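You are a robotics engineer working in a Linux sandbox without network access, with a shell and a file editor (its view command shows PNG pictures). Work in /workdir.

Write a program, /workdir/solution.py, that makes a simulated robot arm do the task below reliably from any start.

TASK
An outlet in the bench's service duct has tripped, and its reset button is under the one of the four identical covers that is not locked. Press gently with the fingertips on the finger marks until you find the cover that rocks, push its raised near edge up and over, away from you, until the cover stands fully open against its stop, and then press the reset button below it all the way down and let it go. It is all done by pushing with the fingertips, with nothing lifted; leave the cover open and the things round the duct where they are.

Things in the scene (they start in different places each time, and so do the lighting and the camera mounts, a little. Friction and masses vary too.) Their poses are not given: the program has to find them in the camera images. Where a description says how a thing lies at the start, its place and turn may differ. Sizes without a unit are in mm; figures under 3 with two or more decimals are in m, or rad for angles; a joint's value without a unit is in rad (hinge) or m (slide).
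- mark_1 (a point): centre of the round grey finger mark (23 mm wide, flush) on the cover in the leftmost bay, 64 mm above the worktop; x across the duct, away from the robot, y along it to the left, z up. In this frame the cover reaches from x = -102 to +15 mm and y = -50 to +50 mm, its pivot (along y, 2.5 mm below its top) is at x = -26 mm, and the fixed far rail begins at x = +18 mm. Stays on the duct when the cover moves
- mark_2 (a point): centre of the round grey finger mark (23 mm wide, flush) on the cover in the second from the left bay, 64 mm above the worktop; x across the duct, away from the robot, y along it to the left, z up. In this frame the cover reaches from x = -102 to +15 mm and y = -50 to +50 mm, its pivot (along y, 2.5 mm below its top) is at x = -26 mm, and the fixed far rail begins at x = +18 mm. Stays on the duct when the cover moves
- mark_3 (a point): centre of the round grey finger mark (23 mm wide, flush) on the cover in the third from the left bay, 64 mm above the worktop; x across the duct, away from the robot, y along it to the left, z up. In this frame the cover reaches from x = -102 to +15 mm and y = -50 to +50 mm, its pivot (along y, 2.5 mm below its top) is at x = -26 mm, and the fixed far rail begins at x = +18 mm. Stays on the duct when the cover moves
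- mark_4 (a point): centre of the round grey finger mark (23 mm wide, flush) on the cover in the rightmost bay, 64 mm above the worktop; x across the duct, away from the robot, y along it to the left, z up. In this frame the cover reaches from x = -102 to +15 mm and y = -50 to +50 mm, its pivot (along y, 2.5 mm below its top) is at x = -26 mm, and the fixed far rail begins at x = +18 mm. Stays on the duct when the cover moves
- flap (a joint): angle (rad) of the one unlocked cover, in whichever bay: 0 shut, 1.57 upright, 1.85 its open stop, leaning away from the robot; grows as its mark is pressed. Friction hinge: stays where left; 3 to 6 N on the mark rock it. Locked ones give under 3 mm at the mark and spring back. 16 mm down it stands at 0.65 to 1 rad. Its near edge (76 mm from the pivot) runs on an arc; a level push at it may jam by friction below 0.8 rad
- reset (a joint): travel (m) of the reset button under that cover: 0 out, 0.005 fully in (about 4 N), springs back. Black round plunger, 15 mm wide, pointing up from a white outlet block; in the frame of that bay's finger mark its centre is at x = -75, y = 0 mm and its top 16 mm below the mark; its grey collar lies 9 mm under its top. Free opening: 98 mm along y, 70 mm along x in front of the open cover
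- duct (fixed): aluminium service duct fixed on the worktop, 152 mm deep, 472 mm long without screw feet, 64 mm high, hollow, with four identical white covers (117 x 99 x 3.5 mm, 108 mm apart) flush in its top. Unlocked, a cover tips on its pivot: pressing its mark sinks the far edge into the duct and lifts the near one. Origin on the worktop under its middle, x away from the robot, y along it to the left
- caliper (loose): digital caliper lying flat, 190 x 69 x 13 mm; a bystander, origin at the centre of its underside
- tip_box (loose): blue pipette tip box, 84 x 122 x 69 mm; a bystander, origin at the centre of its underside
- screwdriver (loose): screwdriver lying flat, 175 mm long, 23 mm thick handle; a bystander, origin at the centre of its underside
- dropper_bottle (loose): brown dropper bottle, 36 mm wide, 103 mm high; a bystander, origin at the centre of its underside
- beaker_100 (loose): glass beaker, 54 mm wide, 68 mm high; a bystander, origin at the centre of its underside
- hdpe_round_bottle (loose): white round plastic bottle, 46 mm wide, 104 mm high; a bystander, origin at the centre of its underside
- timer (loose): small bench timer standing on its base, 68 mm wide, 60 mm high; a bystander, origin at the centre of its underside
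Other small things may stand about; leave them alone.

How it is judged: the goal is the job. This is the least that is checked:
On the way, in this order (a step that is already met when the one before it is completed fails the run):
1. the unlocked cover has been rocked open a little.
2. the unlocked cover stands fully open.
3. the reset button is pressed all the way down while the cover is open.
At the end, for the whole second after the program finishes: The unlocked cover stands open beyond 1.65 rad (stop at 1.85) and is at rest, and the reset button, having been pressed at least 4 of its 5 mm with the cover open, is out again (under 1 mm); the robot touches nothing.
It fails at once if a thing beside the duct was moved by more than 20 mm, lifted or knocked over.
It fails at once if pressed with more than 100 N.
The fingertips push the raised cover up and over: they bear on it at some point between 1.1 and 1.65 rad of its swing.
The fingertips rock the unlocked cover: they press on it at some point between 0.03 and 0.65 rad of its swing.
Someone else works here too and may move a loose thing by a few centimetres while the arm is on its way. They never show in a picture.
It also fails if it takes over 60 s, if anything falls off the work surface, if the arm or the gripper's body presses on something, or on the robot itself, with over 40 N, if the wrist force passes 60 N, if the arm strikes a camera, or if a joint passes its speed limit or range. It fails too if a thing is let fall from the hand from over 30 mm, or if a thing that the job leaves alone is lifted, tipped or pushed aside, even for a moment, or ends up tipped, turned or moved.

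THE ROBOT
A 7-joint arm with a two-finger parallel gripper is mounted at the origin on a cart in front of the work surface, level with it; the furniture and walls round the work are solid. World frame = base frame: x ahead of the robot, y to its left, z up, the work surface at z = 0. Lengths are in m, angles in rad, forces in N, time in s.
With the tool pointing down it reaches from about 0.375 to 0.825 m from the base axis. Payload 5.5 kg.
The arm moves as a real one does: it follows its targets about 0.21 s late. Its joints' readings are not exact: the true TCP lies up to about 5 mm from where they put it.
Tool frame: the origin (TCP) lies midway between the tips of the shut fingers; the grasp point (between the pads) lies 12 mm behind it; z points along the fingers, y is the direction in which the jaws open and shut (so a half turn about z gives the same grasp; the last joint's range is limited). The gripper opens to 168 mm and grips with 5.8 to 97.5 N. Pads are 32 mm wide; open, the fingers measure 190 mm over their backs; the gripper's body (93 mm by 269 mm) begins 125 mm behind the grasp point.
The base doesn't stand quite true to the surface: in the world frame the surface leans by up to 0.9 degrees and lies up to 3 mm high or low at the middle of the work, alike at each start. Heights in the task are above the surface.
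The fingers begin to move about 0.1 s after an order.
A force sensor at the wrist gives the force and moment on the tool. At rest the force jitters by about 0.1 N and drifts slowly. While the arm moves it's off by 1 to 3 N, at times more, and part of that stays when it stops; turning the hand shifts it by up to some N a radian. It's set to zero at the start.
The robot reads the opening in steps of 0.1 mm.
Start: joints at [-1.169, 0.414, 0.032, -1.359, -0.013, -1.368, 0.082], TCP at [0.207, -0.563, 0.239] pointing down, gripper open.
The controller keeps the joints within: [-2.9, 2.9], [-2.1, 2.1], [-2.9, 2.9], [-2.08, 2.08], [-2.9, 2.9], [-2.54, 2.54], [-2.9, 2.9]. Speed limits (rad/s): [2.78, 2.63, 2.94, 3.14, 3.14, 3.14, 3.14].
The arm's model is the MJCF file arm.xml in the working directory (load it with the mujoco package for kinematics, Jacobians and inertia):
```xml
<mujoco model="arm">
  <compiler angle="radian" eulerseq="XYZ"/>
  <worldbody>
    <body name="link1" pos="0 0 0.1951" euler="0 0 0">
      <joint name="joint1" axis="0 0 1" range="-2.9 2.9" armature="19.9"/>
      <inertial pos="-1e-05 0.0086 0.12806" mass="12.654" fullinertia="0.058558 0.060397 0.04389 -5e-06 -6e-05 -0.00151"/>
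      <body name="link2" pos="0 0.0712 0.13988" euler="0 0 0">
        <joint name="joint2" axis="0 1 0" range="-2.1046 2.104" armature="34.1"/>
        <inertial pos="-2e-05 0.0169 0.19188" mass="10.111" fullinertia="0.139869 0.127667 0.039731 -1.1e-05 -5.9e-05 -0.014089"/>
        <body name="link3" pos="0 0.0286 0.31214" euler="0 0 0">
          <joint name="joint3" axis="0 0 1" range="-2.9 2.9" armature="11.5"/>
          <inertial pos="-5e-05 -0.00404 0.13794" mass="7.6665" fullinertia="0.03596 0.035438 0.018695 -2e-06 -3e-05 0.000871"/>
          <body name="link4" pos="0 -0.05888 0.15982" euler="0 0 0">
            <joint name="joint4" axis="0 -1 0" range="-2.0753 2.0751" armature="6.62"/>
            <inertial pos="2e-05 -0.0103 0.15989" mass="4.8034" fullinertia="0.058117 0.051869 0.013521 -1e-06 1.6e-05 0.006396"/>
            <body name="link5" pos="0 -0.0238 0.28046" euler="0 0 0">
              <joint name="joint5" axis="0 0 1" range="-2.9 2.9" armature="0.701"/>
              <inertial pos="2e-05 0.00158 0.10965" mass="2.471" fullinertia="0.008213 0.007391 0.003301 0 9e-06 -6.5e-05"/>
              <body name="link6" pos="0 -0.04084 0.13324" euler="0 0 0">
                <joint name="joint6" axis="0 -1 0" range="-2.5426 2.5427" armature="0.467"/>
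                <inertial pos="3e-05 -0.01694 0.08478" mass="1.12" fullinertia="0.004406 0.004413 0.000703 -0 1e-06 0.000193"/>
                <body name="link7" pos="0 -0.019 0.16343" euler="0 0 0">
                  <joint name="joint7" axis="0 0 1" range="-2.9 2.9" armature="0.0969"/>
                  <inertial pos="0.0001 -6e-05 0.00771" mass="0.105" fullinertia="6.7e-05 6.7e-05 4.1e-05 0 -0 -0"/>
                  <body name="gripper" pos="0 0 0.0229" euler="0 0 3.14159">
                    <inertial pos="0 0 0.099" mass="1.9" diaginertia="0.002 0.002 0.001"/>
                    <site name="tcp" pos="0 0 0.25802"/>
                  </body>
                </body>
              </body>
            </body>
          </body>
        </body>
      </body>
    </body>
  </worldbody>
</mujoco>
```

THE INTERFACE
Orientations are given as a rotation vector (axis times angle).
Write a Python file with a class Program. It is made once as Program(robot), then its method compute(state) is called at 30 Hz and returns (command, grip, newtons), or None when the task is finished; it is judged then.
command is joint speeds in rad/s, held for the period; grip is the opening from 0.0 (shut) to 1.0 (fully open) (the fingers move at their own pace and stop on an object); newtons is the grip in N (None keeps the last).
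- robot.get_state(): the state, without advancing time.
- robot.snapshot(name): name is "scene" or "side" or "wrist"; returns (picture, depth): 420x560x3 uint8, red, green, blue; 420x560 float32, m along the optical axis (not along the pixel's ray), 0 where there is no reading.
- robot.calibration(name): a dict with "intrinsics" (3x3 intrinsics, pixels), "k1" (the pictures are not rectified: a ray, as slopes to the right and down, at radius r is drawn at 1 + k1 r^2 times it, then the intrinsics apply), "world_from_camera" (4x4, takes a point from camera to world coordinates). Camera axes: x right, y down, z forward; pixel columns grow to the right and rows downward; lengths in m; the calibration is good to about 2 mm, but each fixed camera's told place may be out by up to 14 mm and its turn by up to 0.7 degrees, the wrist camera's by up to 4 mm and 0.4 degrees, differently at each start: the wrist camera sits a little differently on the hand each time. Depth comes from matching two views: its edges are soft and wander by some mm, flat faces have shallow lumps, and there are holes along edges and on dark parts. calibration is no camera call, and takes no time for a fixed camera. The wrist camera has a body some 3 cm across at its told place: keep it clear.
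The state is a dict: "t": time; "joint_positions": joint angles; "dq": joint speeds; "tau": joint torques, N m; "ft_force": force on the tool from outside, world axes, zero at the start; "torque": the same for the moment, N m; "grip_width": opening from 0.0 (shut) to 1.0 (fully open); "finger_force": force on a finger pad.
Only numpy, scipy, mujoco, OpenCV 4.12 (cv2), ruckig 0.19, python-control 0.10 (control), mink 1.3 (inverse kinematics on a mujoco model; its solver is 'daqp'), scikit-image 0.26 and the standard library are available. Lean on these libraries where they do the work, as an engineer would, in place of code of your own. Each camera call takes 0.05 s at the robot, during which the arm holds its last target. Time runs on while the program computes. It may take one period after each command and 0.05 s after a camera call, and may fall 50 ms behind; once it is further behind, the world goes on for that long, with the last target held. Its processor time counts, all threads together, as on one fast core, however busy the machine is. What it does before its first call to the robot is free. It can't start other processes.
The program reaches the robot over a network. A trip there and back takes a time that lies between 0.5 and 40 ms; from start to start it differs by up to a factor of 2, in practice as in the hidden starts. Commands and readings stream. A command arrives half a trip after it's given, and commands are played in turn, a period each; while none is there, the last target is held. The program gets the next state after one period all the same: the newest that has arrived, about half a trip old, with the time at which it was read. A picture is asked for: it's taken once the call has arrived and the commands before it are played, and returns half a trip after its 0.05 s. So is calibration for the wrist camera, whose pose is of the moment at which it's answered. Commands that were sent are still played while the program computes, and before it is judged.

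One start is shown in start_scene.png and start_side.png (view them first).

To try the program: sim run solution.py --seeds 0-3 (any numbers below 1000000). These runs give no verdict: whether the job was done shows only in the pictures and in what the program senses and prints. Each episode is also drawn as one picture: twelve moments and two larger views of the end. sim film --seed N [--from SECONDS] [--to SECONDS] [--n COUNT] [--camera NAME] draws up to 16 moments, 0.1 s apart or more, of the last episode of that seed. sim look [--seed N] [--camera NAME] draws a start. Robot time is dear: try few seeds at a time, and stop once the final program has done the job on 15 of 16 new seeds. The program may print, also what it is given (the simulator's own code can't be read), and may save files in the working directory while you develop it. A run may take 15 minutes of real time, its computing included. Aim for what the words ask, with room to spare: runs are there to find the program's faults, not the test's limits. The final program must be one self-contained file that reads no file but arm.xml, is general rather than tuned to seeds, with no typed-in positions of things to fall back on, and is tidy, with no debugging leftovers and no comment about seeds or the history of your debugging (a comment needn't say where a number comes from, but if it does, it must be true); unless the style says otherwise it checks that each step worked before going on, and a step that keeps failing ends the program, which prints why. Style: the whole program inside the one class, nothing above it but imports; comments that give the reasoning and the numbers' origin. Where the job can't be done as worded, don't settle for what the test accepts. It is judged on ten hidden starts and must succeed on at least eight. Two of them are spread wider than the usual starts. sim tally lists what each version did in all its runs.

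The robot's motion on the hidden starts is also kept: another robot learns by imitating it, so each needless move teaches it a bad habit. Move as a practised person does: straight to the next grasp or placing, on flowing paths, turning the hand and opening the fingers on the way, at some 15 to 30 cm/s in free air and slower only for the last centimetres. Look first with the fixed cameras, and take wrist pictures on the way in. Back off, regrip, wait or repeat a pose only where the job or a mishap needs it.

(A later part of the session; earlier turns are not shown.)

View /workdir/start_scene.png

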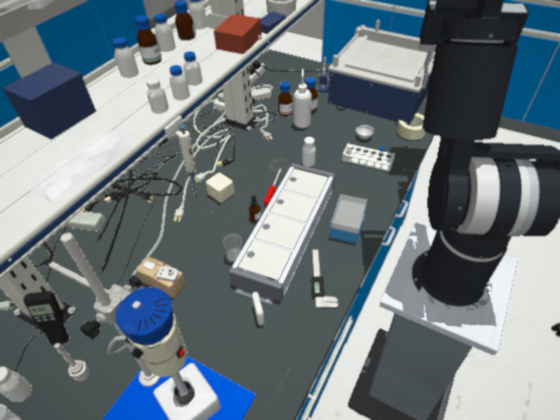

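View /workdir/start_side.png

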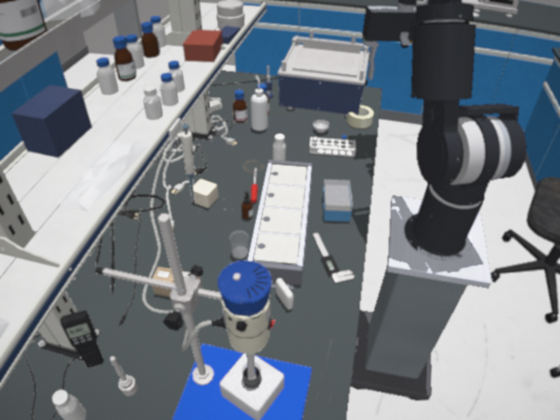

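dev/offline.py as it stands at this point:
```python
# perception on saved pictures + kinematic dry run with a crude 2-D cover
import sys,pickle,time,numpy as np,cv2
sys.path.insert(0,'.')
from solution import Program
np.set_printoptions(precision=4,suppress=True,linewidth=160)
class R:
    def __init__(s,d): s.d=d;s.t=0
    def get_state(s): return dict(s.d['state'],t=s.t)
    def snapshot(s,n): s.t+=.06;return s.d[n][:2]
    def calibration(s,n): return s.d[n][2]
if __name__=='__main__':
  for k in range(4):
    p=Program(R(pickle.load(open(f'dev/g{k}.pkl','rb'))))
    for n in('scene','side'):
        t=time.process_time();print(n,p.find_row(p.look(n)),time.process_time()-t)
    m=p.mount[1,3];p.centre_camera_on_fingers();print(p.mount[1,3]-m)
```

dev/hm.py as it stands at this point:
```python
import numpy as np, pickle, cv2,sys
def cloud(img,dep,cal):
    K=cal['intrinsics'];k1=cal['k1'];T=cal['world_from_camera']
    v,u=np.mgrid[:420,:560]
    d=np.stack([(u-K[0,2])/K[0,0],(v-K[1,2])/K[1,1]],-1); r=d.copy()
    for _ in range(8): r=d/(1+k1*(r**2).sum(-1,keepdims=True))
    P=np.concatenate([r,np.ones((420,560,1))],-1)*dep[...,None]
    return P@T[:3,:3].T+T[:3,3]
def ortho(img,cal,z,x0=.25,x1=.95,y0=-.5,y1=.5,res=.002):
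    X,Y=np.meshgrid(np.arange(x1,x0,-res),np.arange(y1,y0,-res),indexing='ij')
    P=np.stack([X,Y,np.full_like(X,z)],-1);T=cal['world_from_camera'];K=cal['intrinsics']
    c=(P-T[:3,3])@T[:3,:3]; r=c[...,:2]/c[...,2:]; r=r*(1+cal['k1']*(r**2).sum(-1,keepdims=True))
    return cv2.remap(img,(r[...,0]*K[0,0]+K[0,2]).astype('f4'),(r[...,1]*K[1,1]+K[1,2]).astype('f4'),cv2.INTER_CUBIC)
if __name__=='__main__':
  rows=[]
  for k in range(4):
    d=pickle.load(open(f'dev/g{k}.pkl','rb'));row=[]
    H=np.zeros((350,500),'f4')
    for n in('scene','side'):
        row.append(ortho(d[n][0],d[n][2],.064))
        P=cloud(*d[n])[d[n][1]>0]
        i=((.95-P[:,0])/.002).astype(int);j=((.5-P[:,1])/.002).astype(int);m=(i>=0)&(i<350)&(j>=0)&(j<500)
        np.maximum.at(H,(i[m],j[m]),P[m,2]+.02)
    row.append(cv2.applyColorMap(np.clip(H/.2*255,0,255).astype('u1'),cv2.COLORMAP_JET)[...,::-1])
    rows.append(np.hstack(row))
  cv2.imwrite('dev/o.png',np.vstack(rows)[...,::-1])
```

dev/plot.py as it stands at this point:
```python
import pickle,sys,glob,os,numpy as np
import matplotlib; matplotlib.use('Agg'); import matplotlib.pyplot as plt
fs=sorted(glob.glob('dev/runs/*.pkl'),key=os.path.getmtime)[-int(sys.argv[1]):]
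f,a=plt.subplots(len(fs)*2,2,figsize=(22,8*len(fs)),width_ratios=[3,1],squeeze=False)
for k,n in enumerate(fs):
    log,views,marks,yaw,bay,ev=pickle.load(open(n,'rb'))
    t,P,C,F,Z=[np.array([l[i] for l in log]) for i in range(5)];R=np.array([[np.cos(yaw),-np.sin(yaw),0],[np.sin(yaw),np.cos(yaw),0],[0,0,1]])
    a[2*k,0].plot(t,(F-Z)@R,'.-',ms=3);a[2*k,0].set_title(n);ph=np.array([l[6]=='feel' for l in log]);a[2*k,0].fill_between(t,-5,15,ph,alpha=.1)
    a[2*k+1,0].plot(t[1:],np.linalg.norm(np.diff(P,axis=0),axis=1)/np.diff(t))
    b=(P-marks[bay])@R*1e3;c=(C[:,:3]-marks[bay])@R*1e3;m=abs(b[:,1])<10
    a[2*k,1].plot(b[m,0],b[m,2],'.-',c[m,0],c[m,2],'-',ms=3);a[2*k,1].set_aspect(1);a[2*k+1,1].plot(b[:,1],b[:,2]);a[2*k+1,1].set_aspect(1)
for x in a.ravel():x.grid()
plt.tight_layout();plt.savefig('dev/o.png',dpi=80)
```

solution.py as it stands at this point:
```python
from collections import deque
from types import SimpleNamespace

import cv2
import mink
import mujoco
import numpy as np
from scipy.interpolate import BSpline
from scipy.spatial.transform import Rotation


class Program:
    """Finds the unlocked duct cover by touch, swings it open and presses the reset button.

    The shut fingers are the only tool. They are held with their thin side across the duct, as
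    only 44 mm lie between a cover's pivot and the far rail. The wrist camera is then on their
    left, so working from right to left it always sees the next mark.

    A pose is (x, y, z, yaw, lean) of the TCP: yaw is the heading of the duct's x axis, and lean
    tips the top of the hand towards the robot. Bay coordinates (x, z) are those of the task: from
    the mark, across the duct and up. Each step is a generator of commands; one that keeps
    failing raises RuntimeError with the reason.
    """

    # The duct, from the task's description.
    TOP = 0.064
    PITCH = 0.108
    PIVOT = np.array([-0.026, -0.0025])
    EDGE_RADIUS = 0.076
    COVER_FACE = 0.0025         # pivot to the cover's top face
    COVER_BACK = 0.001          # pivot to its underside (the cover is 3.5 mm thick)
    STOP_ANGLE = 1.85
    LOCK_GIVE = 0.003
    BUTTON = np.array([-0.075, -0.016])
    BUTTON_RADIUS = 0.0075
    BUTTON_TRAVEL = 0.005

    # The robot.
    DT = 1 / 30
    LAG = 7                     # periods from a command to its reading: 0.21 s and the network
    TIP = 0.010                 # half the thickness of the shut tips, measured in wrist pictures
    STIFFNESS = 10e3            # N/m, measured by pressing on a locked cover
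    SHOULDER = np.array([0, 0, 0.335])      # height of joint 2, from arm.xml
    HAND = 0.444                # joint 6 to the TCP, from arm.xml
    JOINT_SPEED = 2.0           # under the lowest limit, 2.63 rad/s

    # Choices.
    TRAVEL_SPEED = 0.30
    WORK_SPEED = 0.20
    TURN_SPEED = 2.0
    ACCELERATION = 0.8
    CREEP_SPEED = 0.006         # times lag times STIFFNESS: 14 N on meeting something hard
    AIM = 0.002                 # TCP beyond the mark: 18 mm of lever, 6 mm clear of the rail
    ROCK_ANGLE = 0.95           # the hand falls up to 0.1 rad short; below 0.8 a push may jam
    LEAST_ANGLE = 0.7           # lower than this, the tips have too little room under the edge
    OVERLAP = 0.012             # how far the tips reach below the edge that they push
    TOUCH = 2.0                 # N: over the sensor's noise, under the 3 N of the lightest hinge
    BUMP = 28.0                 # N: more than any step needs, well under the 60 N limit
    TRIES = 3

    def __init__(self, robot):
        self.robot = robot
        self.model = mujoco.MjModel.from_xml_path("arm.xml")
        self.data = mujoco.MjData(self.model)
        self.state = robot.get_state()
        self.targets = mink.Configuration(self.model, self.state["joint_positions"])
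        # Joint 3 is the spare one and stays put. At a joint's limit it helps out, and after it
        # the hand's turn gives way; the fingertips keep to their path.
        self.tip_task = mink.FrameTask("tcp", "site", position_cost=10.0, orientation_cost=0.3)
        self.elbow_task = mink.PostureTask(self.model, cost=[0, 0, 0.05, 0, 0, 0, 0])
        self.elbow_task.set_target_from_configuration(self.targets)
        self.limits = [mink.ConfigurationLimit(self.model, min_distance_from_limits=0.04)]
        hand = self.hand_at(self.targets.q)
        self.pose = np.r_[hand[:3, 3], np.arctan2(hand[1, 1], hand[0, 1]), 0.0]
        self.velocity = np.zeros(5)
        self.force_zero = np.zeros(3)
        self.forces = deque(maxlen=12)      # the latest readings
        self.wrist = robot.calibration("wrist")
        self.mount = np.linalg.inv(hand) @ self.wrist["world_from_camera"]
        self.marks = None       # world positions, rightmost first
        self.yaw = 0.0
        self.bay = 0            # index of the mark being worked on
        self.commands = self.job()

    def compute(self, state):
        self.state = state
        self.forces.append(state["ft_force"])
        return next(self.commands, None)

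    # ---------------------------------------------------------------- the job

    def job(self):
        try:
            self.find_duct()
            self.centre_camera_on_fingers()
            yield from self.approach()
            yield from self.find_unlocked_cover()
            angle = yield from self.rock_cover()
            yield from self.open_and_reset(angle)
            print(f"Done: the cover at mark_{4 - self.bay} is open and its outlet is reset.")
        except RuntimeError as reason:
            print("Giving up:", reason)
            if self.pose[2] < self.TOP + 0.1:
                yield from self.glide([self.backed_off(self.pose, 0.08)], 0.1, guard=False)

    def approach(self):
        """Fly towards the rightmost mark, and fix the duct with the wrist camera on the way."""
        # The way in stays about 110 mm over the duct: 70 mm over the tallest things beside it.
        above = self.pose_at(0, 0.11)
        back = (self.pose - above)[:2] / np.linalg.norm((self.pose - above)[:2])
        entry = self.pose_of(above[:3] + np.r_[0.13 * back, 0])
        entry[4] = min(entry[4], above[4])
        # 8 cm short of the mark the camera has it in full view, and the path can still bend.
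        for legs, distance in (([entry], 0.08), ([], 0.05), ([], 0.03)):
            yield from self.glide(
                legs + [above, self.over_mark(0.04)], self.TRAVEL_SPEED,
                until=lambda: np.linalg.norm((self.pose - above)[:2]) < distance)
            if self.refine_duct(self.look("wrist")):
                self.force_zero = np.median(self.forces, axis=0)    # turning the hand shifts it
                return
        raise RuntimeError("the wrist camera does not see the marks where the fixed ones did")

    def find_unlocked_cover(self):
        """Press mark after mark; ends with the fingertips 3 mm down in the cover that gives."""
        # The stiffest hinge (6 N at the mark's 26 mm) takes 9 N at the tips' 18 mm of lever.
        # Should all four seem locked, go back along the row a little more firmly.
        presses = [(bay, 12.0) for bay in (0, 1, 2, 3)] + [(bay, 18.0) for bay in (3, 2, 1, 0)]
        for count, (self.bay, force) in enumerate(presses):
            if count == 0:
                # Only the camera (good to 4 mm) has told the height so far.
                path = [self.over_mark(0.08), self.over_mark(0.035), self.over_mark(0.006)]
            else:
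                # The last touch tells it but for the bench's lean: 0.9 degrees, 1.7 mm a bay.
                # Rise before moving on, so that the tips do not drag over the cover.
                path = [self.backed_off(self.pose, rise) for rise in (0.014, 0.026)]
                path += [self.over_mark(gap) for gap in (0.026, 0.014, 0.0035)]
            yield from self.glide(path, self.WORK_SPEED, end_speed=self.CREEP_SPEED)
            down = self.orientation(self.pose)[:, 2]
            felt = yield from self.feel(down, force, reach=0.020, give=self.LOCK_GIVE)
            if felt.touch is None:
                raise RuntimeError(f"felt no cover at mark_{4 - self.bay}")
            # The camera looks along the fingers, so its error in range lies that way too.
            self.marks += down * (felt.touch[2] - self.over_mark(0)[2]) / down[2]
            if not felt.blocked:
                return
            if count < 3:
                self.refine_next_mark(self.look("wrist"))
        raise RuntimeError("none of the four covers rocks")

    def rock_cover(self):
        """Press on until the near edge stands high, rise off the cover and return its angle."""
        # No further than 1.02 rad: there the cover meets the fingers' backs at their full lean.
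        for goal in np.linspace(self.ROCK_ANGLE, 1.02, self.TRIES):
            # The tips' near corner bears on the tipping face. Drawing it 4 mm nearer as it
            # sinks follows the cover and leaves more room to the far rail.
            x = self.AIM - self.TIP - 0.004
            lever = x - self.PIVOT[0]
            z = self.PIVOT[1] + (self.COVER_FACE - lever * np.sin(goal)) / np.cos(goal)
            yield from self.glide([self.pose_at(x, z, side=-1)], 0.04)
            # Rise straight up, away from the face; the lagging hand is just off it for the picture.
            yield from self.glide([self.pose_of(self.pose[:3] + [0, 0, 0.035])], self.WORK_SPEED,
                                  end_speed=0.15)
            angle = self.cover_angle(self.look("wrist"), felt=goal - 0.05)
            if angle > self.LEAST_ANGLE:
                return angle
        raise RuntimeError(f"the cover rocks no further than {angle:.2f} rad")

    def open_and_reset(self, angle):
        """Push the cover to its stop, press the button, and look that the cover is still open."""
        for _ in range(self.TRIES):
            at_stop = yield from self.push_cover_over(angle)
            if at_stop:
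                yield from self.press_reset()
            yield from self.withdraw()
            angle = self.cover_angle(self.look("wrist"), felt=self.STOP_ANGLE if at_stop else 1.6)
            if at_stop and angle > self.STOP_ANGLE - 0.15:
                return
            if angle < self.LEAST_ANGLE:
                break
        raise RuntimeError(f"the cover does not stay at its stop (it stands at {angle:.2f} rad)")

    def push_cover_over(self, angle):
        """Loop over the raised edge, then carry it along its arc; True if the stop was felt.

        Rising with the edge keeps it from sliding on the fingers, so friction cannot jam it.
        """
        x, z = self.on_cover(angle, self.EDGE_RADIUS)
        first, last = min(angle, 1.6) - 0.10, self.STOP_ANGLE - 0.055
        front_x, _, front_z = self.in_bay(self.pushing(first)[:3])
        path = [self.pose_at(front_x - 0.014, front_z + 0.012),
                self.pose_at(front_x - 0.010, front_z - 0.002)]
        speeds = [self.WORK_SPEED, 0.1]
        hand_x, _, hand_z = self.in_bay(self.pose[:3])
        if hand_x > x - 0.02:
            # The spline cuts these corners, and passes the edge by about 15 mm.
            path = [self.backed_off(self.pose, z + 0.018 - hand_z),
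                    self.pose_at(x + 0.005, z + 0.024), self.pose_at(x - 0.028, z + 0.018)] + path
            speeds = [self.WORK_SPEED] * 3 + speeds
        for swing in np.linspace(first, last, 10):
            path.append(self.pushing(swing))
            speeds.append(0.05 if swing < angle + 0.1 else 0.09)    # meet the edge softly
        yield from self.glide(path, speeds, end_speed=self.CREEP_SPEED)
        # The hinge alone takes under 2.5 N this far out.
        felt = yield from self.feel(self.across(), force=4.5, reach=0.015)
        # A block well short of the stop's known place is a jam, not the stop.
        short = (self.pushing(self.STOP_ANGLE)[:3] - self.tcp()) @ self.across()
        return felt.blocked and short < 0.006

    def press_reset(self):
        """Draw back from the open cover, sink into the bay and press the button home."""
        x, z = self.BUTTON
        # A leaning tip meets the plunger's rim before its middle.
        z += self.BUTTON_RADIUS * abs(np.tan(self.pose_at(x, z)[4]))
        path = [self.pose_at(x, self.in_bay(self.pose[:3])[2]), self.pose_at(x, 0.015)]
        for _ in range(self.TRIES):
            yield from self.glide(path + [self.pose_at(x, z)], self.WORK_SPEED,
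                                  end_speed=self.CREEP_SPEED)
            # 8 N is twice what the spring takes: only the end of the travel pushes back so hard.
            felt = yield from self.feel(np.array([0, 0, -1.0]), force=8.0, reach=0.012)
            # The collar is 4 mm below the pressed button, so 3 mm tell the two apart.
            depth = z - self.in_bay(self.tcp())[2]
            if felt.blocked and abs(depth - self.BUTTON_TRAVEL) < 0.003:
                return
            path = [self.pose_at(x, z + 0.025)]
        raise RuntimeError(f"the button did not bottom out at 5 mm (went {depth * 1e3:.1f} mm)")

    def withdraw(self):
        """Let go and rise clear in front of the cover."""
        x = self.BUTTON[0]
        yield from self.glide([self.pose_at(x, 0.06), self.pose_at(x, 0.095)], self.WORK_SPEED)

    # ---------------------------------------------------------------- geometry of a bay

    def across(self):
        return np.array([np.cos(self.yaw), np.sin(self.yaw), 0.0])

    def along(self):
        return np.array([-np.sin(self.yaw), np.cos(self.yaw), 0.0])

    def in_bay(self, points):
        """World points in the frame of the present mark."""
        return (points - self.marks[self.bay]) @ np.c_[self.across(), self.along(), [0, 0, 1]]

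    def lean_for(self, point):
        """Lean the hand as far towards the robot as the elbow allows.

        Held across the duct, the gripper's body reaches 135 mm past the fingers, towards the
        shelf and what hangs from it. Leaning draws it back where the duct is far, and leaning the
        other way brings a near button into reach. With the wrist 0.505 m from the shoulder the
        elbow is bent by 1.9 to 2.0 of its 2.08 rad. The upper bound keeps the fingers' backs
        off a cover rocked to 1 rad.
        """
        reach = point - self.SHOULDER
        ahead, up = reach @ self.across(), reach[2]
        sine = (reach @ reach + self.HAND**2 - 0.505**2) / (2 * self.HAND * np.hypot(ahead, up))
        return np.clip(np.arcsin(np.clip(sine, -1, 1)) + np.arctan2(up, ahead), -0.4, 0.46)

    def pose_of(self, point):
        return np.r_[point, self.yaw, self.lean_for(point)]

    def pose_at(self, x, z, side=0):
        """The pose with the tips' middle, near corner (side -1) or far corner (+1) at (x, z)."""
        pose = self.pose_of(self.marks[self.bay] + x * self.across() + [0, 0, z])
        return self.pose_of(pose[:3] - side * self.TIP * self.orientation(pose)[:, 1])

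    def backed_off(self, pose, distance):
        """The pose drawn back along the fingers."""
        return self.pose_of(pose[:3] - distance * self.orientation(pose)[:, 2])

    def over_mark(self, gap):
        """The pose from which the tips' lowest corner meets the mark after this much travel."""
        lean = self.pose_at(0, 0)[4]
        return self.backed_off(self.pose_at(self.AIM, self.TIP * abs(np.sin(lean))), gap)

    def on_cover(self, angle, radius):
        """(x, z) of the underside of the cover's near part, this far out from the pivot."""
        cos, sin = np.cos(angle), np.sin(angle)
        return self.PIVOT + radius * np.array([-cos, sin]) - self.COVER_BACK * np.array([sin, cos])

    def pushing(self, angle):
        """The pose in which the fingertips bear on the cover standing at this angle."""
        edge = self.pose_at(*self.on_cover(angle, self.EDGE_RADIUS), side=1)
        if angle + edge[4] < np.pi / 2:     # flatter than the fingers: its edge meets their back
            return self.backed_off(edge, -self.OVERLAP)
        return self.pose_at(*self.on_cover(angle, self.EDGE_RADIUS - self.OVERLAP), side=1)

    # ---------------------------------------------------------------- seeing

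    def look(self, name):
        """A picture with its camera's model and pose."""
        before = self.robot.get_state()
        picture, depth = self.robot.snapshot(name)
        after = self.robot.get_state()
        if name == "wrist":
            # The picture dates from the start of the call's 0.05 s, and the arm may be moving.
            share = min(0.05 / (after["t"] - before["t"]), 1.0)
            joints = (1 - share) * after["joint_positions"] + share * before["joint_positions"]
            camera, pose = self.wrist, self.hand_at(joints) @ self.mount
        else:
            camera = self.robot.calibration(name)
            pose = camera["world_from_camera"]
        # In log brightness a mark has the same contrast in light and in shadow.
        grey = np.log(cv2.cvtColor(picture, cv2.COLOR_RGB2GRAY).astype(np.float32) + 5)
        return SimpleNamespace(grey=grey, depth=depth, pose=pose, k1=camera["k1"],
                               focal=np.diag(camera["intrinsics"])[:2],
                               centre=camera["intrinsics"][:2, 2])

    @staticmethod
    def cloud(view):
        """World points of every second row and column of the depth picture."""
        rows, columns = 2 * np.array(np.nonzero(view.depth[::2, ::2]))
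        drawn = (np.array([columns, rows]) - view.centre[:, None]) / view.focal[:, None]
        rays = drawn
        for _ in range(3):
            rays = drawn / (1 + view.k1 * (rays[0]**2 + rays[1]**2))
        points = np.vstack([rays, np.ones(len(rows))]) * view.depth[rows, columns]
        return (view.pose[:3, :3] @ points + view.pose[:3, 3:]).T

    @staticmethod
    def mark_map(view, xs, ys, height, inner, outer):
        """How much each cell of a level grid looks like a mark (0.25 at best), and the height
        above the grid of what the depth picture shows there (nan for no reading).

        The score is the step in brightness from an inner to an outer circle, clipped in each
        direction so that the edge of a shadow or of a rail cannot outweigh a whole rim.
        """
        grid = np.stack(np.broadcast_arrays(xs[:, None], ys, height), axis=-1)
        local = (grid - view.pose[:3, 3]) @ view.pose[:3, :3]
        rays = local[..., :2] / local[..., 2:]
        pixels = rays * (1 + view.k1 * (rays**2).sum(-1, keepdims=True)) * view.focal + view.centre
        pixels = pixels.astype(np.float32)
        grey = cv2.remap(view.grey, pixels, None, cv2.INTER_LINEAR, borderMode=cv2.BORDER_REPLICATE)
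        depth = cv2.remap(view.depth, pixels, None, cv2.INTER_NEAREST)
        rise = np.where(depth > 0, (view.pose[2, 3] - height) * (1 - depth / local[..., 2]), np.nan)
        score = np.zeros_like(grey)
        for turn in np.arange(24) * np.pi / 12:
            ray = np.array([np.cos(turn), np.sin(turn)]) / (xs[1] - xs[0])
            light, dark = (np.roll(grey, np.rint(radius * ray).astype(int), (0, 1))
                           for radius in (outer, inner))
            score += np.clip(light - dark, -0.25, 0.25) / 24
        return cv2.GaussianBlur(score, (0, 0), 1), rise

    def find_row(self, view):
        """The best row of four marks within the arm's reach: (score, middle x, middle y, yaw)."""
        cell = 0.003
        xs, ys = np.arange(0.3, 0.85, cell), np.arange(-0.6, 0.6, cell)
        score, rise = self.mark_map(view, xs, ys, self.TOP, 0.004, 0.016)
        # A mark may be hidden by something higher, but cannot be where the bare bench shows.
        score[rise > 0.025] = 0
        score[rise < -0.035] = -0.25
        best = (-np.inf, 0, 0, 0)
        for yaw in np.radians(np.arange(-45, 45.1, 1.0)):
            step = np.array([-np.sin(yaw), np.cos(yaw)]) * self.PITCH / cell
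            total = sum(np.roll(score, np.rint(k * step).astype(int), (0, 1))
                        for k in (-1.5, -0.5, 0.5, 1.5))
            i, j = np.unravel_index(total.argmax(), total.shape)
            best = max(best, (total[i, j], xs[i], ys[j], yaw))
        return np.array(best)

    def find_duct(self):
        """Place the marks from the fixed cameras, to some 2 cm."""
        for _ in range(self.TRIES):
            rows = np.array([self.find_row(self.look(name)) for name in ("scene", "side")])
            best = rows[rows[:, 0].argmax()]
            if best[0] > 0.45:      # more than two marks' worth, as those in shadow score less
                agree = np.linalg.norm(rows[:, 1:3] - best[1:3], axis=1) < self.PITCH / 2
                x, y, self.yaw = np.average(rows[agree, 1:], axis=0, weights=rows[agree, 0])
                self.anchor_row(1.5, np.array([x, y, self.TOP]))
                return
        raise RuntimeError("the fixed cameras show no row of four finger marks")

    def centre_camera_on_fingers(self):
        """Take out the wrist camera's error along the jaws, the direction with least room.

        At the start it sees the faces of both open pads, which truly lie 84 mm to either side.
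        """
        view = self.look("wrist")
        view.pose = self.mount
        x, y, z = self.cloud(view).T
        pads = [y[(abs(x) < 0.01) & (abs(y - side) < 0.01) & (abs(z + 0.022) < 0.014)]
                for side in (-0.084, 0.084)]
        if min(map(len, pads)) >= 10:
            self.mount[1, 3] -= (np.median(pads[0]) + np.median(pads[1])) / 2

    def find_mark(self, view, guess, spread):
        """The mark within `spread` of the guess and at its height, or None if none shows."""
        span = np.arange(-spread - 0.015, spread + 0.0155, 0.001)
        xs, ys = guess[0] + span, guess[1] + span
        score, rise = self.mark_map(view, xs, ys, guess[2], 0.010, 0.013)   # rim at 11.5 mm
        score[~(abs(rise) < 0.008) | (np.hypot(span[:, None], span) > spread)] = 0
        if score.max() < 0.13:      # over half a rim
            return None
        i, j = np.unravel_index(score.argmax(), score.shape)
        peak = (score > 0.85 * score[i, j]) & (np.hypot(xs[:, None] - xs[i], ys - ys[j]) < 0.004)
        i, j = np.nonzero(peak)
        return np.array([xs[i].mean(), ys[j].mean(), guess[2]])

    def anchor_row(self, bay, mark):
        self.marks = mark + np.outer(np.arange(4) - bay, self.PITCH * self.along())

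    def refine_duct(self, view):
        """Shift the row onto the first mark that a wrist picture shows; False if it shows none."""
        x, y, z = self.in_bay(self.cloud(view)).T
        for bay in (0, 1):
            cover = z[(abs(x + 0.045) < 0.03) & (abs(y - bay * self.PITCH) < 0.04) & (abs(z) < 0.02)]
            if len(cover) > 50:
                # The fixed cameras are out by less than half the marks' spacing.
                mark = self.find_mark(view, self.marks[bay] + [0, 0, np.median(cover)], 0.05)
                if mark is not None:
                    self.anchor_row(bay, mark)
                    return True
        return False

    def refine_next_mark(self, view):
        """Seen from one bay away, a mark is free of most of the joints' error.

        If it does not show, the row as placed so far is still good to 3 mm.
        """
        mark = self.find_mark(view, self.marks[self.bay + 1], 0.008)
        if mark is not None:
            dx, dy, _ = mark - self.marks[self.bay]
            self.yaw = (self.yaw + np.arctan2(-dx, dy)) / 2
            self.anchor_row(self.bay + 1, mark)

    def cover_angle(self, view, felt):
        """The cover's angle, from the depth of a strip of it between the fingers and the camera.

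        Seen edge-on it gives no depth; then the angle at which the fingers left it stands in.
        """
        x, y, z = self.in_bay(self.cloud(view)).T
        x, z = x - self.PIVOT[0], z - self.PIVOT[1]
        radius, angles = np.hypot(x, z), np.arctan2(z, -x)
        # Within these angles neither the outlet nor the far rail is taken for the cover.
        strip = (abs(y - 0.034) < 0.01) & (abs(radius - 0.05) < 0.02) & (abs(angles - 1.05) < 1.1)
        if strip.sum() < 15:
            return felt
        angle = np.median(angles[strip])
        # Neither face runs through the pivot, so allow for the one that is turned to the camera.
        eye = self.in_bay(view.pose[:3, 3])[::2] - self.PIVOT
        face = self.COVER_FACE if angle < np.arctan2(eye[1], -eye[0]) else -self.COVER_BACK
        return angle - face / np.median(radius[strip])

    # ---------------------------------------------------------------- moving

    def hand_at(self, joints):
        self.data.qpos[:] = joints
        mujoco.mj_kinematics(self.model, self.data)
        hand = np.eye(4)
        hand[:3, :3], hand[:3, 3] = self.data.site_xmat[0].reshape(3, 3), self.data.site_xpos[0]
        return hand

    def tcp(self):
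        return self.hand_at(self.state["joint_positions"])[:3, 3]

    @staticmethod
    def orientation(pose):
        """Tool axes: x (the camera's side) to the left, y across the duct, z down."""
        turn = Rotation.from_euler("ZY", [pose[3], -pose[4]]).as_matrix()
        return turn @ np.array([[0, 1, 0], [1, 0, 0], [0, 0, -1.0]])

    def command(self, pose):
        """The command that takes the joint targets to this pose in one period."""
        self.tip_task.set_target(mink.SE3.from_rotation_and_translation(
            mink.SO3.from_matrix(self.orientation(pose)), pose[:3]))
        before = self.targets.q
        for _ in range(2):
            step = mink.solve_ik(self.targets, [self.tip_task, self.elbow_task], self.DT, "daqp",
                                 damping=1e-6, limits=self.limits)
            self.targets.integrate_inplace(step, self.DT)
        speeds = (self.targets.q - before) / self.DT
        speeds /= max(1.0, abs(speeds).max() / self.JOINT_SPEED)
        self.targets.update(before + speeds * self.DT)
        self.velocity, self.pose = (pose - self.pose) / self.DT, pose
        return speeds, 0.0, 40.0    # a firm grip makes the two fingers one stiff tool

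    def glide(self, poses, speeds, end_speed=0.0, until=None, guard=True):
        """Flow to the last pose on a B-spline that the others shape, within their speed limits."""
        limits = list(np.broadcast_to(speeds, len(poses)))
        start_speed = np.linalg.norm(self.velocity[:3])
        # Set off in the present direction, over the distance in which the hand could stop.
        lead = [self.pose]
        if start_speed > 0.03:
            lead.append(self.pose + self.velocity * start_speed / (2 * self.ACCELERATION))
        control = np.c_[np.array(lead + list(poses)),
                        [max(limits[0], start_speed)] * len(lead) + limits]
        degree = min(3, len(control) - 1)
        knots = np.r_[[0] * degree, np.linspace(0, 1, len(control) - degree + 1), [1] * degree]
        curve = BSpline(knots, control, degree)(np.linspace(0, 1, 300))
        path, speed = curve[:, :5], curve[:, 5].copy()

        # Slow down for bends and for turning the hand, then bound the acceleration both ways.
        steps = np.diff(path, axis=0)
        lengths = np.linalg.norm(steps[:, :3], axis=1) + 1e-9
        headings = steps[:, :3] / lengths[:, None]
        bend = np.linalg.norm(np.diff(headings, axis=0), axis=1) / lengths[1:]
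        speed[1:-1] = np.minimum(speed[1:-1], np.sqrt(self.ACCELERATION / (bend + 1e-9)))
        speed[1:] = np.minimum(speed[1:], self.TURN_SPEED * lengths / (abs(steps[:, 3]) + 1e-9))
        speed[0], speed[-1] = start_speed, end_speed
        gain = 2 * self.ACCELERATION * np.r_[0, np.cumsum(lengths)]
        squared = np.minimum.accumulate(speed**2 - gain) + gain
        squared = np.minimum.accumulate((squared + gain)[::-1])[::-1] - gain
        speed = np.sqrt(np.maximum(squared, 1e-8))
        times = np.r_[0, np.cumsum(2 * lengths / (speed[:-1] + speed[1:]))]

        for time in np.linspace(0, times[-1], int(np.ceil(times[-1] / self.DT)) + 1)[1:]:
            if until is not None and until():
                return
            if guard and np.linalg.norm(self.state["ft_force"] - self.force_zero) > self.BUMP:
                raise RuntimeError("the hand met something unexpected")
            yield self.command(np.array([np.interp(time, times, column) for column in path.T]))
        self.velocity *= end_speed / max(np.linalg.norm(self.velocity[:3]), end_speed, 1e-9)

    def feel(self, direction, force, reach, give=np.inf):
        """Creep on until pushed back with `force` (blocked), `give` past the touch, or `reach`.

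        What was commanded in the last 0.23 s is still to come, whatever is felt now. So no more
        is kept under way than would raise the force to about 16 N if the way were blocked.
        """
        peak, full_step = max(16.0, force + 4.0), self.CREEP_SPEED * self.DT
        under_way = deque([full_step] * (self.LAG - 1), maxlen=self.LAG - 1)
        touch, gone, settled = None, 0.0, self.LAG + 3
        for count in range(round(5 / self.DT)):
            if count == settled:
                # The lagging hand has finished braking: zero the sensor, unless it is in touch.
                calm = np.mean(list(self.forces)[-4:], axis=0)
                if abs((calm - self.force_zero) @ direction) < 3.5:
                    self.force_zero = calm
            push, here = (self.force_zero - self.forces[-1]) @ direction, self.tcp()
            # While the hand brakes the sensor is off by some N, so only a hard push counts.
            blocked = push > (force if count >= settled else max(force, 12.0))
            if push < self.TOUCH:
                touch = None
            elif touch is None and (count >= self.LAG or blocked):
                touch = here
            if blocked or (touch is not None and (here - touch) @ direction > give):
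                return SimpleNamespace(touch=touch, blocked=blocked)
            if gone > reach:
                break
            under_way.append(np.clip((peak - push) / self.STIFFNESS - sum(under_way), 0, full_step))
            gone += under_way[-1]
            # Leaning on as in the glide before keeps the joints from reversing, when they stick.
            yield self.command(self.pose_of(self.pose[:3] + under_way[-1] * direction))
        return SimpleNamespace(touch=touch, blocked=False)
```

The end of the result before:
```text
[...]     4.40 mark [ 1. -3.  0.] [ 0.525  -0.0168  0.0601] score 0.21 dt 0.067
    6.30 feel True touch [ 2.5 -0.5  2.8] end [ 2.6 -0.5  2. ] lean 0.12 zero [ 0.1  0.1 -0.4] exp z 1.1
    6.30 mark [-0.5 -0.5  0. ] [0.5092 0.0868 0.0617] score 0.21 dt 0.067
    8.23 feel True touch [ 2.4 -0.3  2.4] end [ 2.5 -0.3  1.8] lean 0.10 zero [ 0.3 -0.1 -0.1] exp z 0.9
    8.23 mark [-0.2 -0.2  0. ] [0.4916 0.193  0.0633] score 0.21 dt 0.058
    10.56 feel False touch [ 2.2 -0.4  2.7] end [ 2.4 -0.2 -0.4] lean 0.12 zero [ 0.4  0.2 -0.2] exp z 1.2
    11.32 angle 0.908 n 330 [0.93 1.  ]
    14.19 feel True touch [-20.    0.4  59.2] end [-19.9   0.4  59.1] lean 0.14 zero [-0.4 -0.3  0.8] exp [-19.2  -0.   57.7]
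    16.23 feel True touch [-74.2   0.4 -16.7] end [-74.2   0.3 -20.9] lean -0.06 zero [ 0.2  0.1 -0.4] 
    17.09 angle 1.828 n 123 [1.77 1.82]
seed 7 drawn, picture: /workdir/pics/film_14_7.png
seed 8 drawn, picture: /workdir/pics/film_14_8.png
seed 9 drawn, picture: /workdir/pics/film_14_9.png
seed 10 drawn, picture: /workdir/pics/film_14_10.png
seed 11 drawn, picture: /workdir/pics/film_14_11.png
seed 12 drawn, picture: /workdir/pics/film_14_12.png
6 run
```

```bash
cd /workdir; cat > dev/scores.py <<'E'
import sys,glob;sys.path.insert(0,'dev')
from offline import *
from types import SimpleNamespace as NS
import inspect,textwrap,solution
d=pickle.load(open('dev/g2.pkl','rb'));p=Program(R(d))
src=textwrap.dedent(inspect.getsource(Program.mark_map)).replace('@staticmethod\n','')
def mk(cap):
    g=dict(vars(solution));exec(src.replace('-0.25, 0.25) / 24',f'-{cap}, {cap}) / 24 / {cap}'),g);return g['mark_map']
runs=[pickle.load(open(n,'rb')) for n in glob.glob('dev/runs/*.pkl')]
for cap in(.25,.18,.12):
  mm=mk(cap)
  for ri,ro in((.010,.013),(.0095,.0135),(.009,.014)):
    T=[];Fa=[]
    for log,views,marks,yaw,bay,ev in runs:
        w=[NS(**v) for n,v in views if n=='wrist'][1:]
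        if len(w)!=bay+3: continue
        for k in range(bay+1):
            g=marks[k]-[0,0,.0016*(bay-k)];sp=np.arange(-.075,.0755,.001)
            sc,rise=mm(w[k],g[0]+sp,g[1]+sp,g[2],ri,ro);r=np.hypot(sp[:,None],sp);sc[~(abs(rise)<.008)|(r>.06)]=0
            T.append(sc[r<.009].max());Fa.append(sc[r>.014].max())
    print(cap,ri,ro,'true min %.2f med %.2f  false max %.2f'%(min(T),np.median(T),max(Fa)),len(T))
for cap in(.25,.18,.12):
  p.mark_map=lambda *a,f=mk(cap):(lambda r:(r[0]*.25,r[1]))(f(*a))
  o=[]
  for s in range(4,33):
    im=cv2.imread(f'pics/look_{s}.png')[...,::-1].copy();d['scene']=(im,d['scene'][1]*0,d['scene'][2]);o.append(p.find_row(p.look('scene')))
  print(cap,np.array(o)[:,0].round(2))
print(np.array(o).round(3).T)
E
python dev/scores.py
```

```text
0.25 0.01 0.013 true min 0.00 med 0.80  false max 0.40 28
0.25 0.0095 0.0135 true min 0.00 med 0.91  false max 0.50 28
0.25 0.009 0.014 true min 0.00 med 0.92  false max 0.55 28
0.18 0.01 0.013 true min 0.00 med 0.83  false max 0.43 28
0.18 0.0095 0.0135 true min 0.00 med 0.92  false max 0.52 28
0.18 0.009 0.014 true min 0.00 med 0.93  false max 0.56 28
0.12 0.01 0.013 true min 0.00 med 0.85  false max 0.46 28
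0.12 0.0095 0.0135 true min 0.00 med 0.94  false max 0.57 28
0.12 0.009 0.014 true min 0.00 med 0.94  false max 0.61 28
0.25 [0.83 0.8  0.76 0.74 0.9  0.93 0.94 0.93 0.88 0.77 0.9  0.96 0.89 0.98 0.97 0.88 0.86 0.94 0.77 0.89 0.82 0.85 0.9  0.86 0.78 0.93 0.9  0.92 0.9 ]
0.18 [0.89 0.83 0.81 0.77 0.94 0.95 0.96 0.95 0.93 0.83 0.95 0.98 0.94 0.99 0.98 0.93 0.9  0.97 0.85 0.94 0.86 0.91 0.94 0.9  0.85 0.97 0.94 0.95 0.94]
0.12 [0.93 0.86 0.86 0.79 0.96 0.97 0.97 0.97 0.95 0.86 0.97 0.99 0.96 0.99 0.99 0.95 0.93 0.98 0.9  0.97 0.89 0.94 0.97 0.92 0.9  0.98 0.96 0.97 0.96]
[[ 0.931  0.864  0.86   0.794  0.957  0.966  0.973  0.969  0.95   0.865  0.969  0.987  0.957  0.992  0.991  0.955  0.925  0.983  0.9    0.966  0.892  0.94
   0.968  0.922  0.898  0.98   0.964  0.969  0.964]
 [ 0.552  0.534  0.498  0.435  0.558  0.552  0.537  0.6    0.516  0.585  0.57   0.603  0.534  0.507  0.522  0.564  0.522  0.591  0.495  0.543  0.555  0.528
   0.528  0.561  0.543  0.609  0.546  0.555  0.546]
 [ 0.045  0.036  0.12   0.078  0.051 -0.03   0.054  0.09   0.129  0.027 -0.009  0.051  0.018  0.078 -0.003  0.123  0.015  0.156  0.105  0.027  0.084  0.144
   0.     0.108  0.    -0.066  0.048  0.144  0.048]
 [ 0.314  0.017 -0.192  0.105 -0.279 -0.017  0.209  0.279  0.175 -0.14   0.017  0.017  0.157  0.175  0.262  0.122  0.175 -0.017  0.035  0.07   0.367  0.07
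  -0.017 -0.052 -0.07   0.087  0.175  0.244  0.175]]
```

```bash
cd /workdir; cat > dev/sc2.py <<'E'
import sys,glob;sys.path.insert(0,'dev')
from offline import *
from hm import ortho
from types import SimpleNamespace as NS
d=pickle.load(open('dev/g2.pkl','rb'));p=Program(R(d))
for n in glob.glob('dev/runs/*.pkl'):
    log,views,marks,yaw,bay,ev=pickle.load(open(n,'rb'))
    w=[NS(**v) for n,v in views if n=='wrist'][1:]
    for k in range(bay+1):
        g=marks[k]-[0,0,.0016*(bay-k)];sp=np.arange(-.075,.0755,.001)
        sc,rise=p.mark_map(w[k],g[0]+sp,g[1]+sp,g[2],.01,.013);r=np.hypot(sp[:,None],sp)
        print(n,len(w),bay,k,sc[r<.009].max().round(2),np.isnan(rise[r<.01]).mean().round(2),np.nanmedian(rise[r<.01]).round(4))
out=[]
for s in(7,6,18):
    im=cv2.imread(f'pics/look_{s}.png')[...,::-1].copy();d['scene']=(im,d['scene'][1]*0,d['scene'][2]);v=p.look('scene');print(p.find_row(v))
    sc,_=p.mark_map(v,np.arange(.35,.7,.003),np.arange(-.3,.4,.003),.064,.004,.016)
    a=ortho(im,d['scene'][2],.064,.35,.7,-.3,.4,.001)[:350,:700,::-1]
    b=cv2.resize(cv2.applyColorMap(np.clip(sc[::-1,::-1]*1000,0,255).astype('u1'),cv2.COLORMAP_JET),(700,350));out.append(np.hstack([a,b]))
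cv2.imwrite('dev/o.png',np.vstack(out))
E
python dev/sc2.py
```

View /workdir/dev/o.png

```text
dev/runs/5423_-1271.pkl 6 3 0 0.21 0.0 0.0009
dev/runs/5423_-1271.pkl 6 3 1 0.2 0.01 0.002
dev/runs/5423_-1271.pkl 6 3 2 0.21 0.0 0.0022
dev/runs/5423_-1271.pkl 6 3 3 0.21 0.0 0.0021
dev/runs/6106_-1221.pkl 4 1 0 0.2 0.0 0.0001
dev/runs/6106_-1221.pkl 4 1 1 0.2 0.0 0.0017
dev/runs/5721_-143.pkl 6 3 0 0.2 0.01 -0.0015
dev/runs/5721_-143.pkl 6 3 1 0.17 0.01 -0.0008
dev/runs/5721_-143.pkl 6 3 2 0.02 1.0 nan
dev/runs/5721_-143.pkl 6 3 3 0.04 1.0 nan
dev/runs/5450_-1851.pkl 5 2 0 0.19 0.0 -0.002
dev/runs/5450_-1851.pkl 5 2 1 0.2 0.0 -0.0014
dev/runs/5450_-1851.pkl 5 2 2 0.2 0.0 -0.0015
dev/runs/5167_-1071.pkl 5 2 0 0.2 0.0 -0.003
dev/runs/5167_-1071.pkl 5 2 1 0.2 0.0 -0.0025
dev/runs/5167_-1071.pkl 5 2 2 0.2 0.01 -0.0028
dev/runs/5817_-1254.pkl 6 3 0 0.16 0.0 -0.0008
dev/runs/5817_-1254.pkl 6 3 1 0.18 0.0 0.0002
dev/runs/5817_-1254.pkl 6 3 2 0.18 0.0 0.0001
dev/runs/5817_-1254.pkl 6 3 3 0.18 0.0 0.0001
dev/runs/5551_-1634.pkl 3 0 0 0.21 0.01 -0.0004
dev/runs/5731_-152.pkl 6 3 0 0.2 0.0 -0.0018
dev/runs/5731_-152.pkl 6 3 1 0.21 0.0 -0.001
dev/runs/5731_-152.pkl 6 3 2 0.2 0.0 -0.0011
dev/runs/5731_-152.pkl 6 3 3 0.21 0.0 -0.0012
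dev/runs/4854_-557.pkl 5 2 0 0.16 0.01 0.0001
dev/runs/4854_-557.pkl 5 2 1 0.18 0.01 0.0003
dev/runs/4854_-557.pkl 5 2 2 0.18 0.0 0.0003
[0.7395 0.435  0.078  0.1047]
[ 0.7627  0.753  -0.393  -0.7505]
[ 0.9703  0.522  -0.003   0.2618]
/workdir/dev/sc2.py:12: RuntimeWarning: All-NaN slice encountered
  print(n,len(w),bay,k,sc[r<.009].max().round(2),np.isnan(rise[r<.01]).mean().round(2),np.nanmedian(rise[r<.01]).round(4))
```

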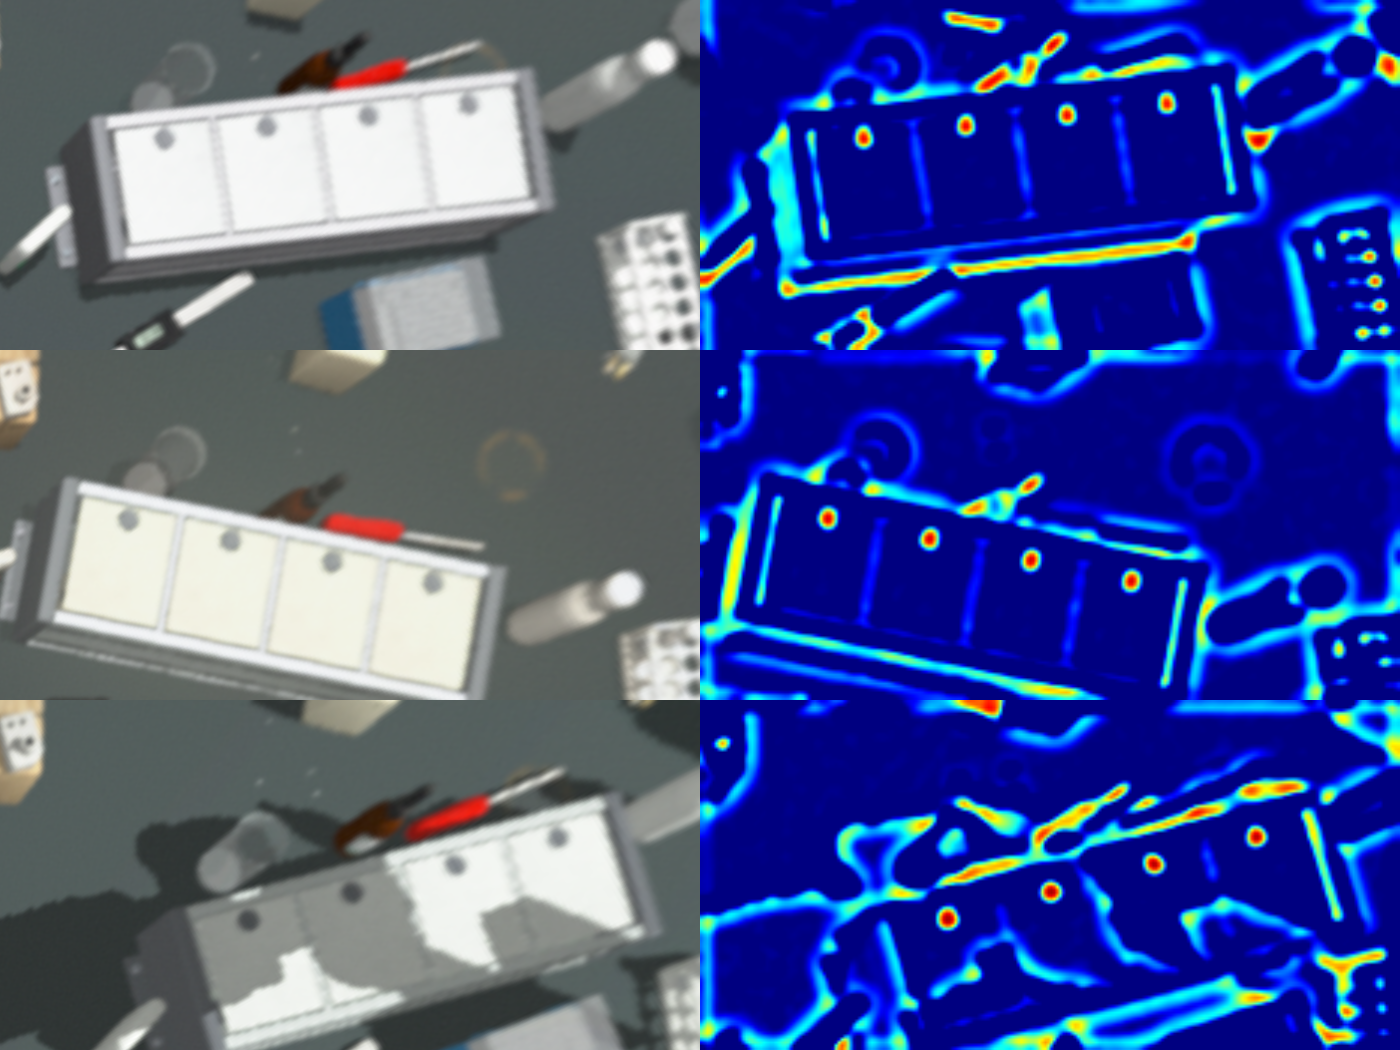

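```bash
cd /workdir; rm dev/runs/5721_-143.pkl; python - <<'E'
exec(open('dev/ed.py').read())
rep("(0.25 at best)","(1 at best)")
rep("""            score += np.clip(light - dark, -0.25, 0.25) / 24
""","""            score += np.clip((light - dark) / 0.2, -1, 1) / 24     # a mark is some 30 % darker
""")
between("        # A mark may be hidden","            i, j = np.unravel_index(total",'''        # A mark may be hidden by something higher, but cannot be where the bare bench shows.
        score[rise > 0.025] = 0
        score[rise < -0.035] = -1
        # One cell of slack for the camera's error of scale. A dark line scores nearly as well
        # as a mark, so whatever scores a quarter of the spacing further on counts against it.
        spot, line = cv2.dilate(score, np.ones((3, 3))), np.maximum(score, 0)
        best = (-np.inf, 0, 0, 0)
        for yaw in np.radians(np.arange(-40, 40.1, 1.0)):
            step = np.array([-np.sin(yaw), np.cos(yaw)]) * self.PITCH / cell
            bay = (spot + score) / 2 - np.roll(line, np.rint(step / 4).astype(int), (0, 1))
            total = sum(np.roll(bay, np.rint(k * step).astype(int), (0, 1))
                        for k in (-1.5, -0.5, 0.5, 1.5))
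''')
rep("""            if best[0] > 0.45:      # more than two marks' worth, as those in shadow score less
                agree = np.linalg.norm(rows[:, 1:3] - best[1:3], axis=1) < self.PITCH / 2
""","""            if best[0] > 2.0:       # more than two marks' worth
                agree = np.linalg.norm(rows[:, 1:3] - best[1:3], axis=1) < self.PITCH / 2
                agree &= (abs(rows[:, 3] - best[3]) < 0.1) & (rows[:, 0] > 1.0)
""")
rep("0.010, 0.013)   # rim at 11.5 mm","0.0095, 0.0135)  # rim at 11.5 mm")
rep("""score.max() < 0.13:      # over half a rim""","""score.max() < 0.62:      # in test pictures marks scored over 0.7, all else under 0.55""")
rep("(score > 0.85 * score[i, j])","(score > 0.88 * score[i, j])")
rep("""            # The picture dates from the start of the call's 0.05 s, and the arm may be moving.
            share = min(0.05 / (after["t"] - before["t"]), 1.0)
""","""            # The arm may be moving. Marks seen in flight and at rest agree best if the picture
            # is taken to be 58 ms older than the state that follows it.
            share = 0.058 / (after["t"] - before["t"])
""")
save()
E
cat > dev/scores.py <<'E'
import sys,glob;sys.path.insert(0,'dev')
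from offline import *
from types import SimpleNamespace as NS
d=pickle.load(open('dev/g2.pkl','rb'));p=Program(R(d))
runs=[pickle.load(open(n,'rb')) for n in glob.glob('dev/runs/*.pkl')]
T=[];Fa=[]
for log,views,marks,yaw,bay,ev in runs:
    w=[NS(**v) for n,v in views if n=='wrist'][1:]
    t=time.process_time();print(*[p.find_row(NS(**v)) for n,v in views[:2]],marks.mean(0)[:2],round(yaw,3),'%.3f'%(time.process_time()-t))
    if len(w)!=bay+3: continue
    for k in range(bay+1):
        g=marks[k]-[0,0,.0016*(bay-k)];sp=np.arange(-.095,.0955,.001)
        sc,rise=p.mark_map(w[k],g[0]+sp,g[1]+sp,g[2],.0095,.0135);r=np.hypot(sp[:,None],sp);sc[~(abs(rise)<.008)|(r>.08)]=0
        T.append(sc[r<.009].max());Fa.append(sc[r>.014].max())
print('true min %.2f med %.2f  false max %.2f'%(min(T),np.median(T),max(Fa)),len(T))
o=[]
for s in range(4,33):
    im=cv2.imread(f'pics/look_{s}.png')[...,::-1].copy();d['scene']=(im,d['scene'][1]*0,d['scene'][2]);o.append(p.find_row(p.look('scene')))
print(np.array(o).round(2).T)
E
python dev/scores.py
```

```text
[3.9113 0.519  0.024  0.1571] [3.8805 0.525  0.033  0.1745] [0.5168 0.0328] 0.158 0.036
[3.7854 0.582  0.033  0.2793] [3.8238 0.567  0.036  0.2793] [0.5657 0.0335] 0.281 0.034
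[ 3.8576  0.54   -0.024  -0.0175] [ 3.7317  0.567  -0.024   0.    ] [ 0.546  -0.0232] -0.006 0.034
[ 3.8886  0.561   0.057  -0.2618] [ 3.7527  0.561   0.075  -0.2443] [0.5579 0.0496] -0.256 0.033
[3.6001 0.564  0.045  0.0524] [2.7704 0.57   0.069  0.0698] [0.5701 0.0361] 0.072 0.033
[3.8054 0.534  0.009  0.0175] [3.8136 0.555  0.006  0.0349] [ 0.5509 -0.0015] 0.026 0.033
[3.8042 0.549  0.135  0.2269] [2.8841 0.537  0.138  0.2443] [0.5363 0.1425] 0.229 0.033
[ 3.8322  0.531   0.093  -0.1745] [ 3.6405  0.513   0.078  -0.192 ] [0.513  0.1039] -0.171 0.033
true min 0.85 med 0.93  false max 0.74 24
[[ 3.64  3.52  3.45  2.89  3.8   3.84  3.87  3.85  3.74  3.5   3.79  3.91  3.74  3.94  3.93  3.73  3.7   3.87  3.45  3.76  3.63  3.58  3.8   3.7   3.5   3.85
   3.81  3.82  3.81]
 [ 0.55  0.53  0.5   0.58  0.56  0.55  0.54  0.6   0.52  0.59  0.57  0.6   0.53  0.51  0.52  0.56  0.52  0.59  0.5   0.54  0.56  0.54  0.53  0.56  0.54  0.61
   0.55  0.56  0.55]
 [ 0.05  0.04  0.12  0.08  0.05 -0.03  0.05  0.09  0.13  0.03 -0.01  0.05  0.02  0.08 -0.    0.12  0.02  0.16  0.11  0.03  0.08  0.04  0.    0.11  0.   -0.07
   0.05  0.14  0.05]
 [ 0.31  0.02 -0.19  0.16 -0.31 -0.02  0.21  0.28  0.17 -0.14  0.02  0.02  0.16  0.17  0.26  0.12  0.17 -0.02  0.03  0.07  0.37  0.05 -0.02 -0.05 -0.07  0.09
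   0.17  0.24  0.17]]
```

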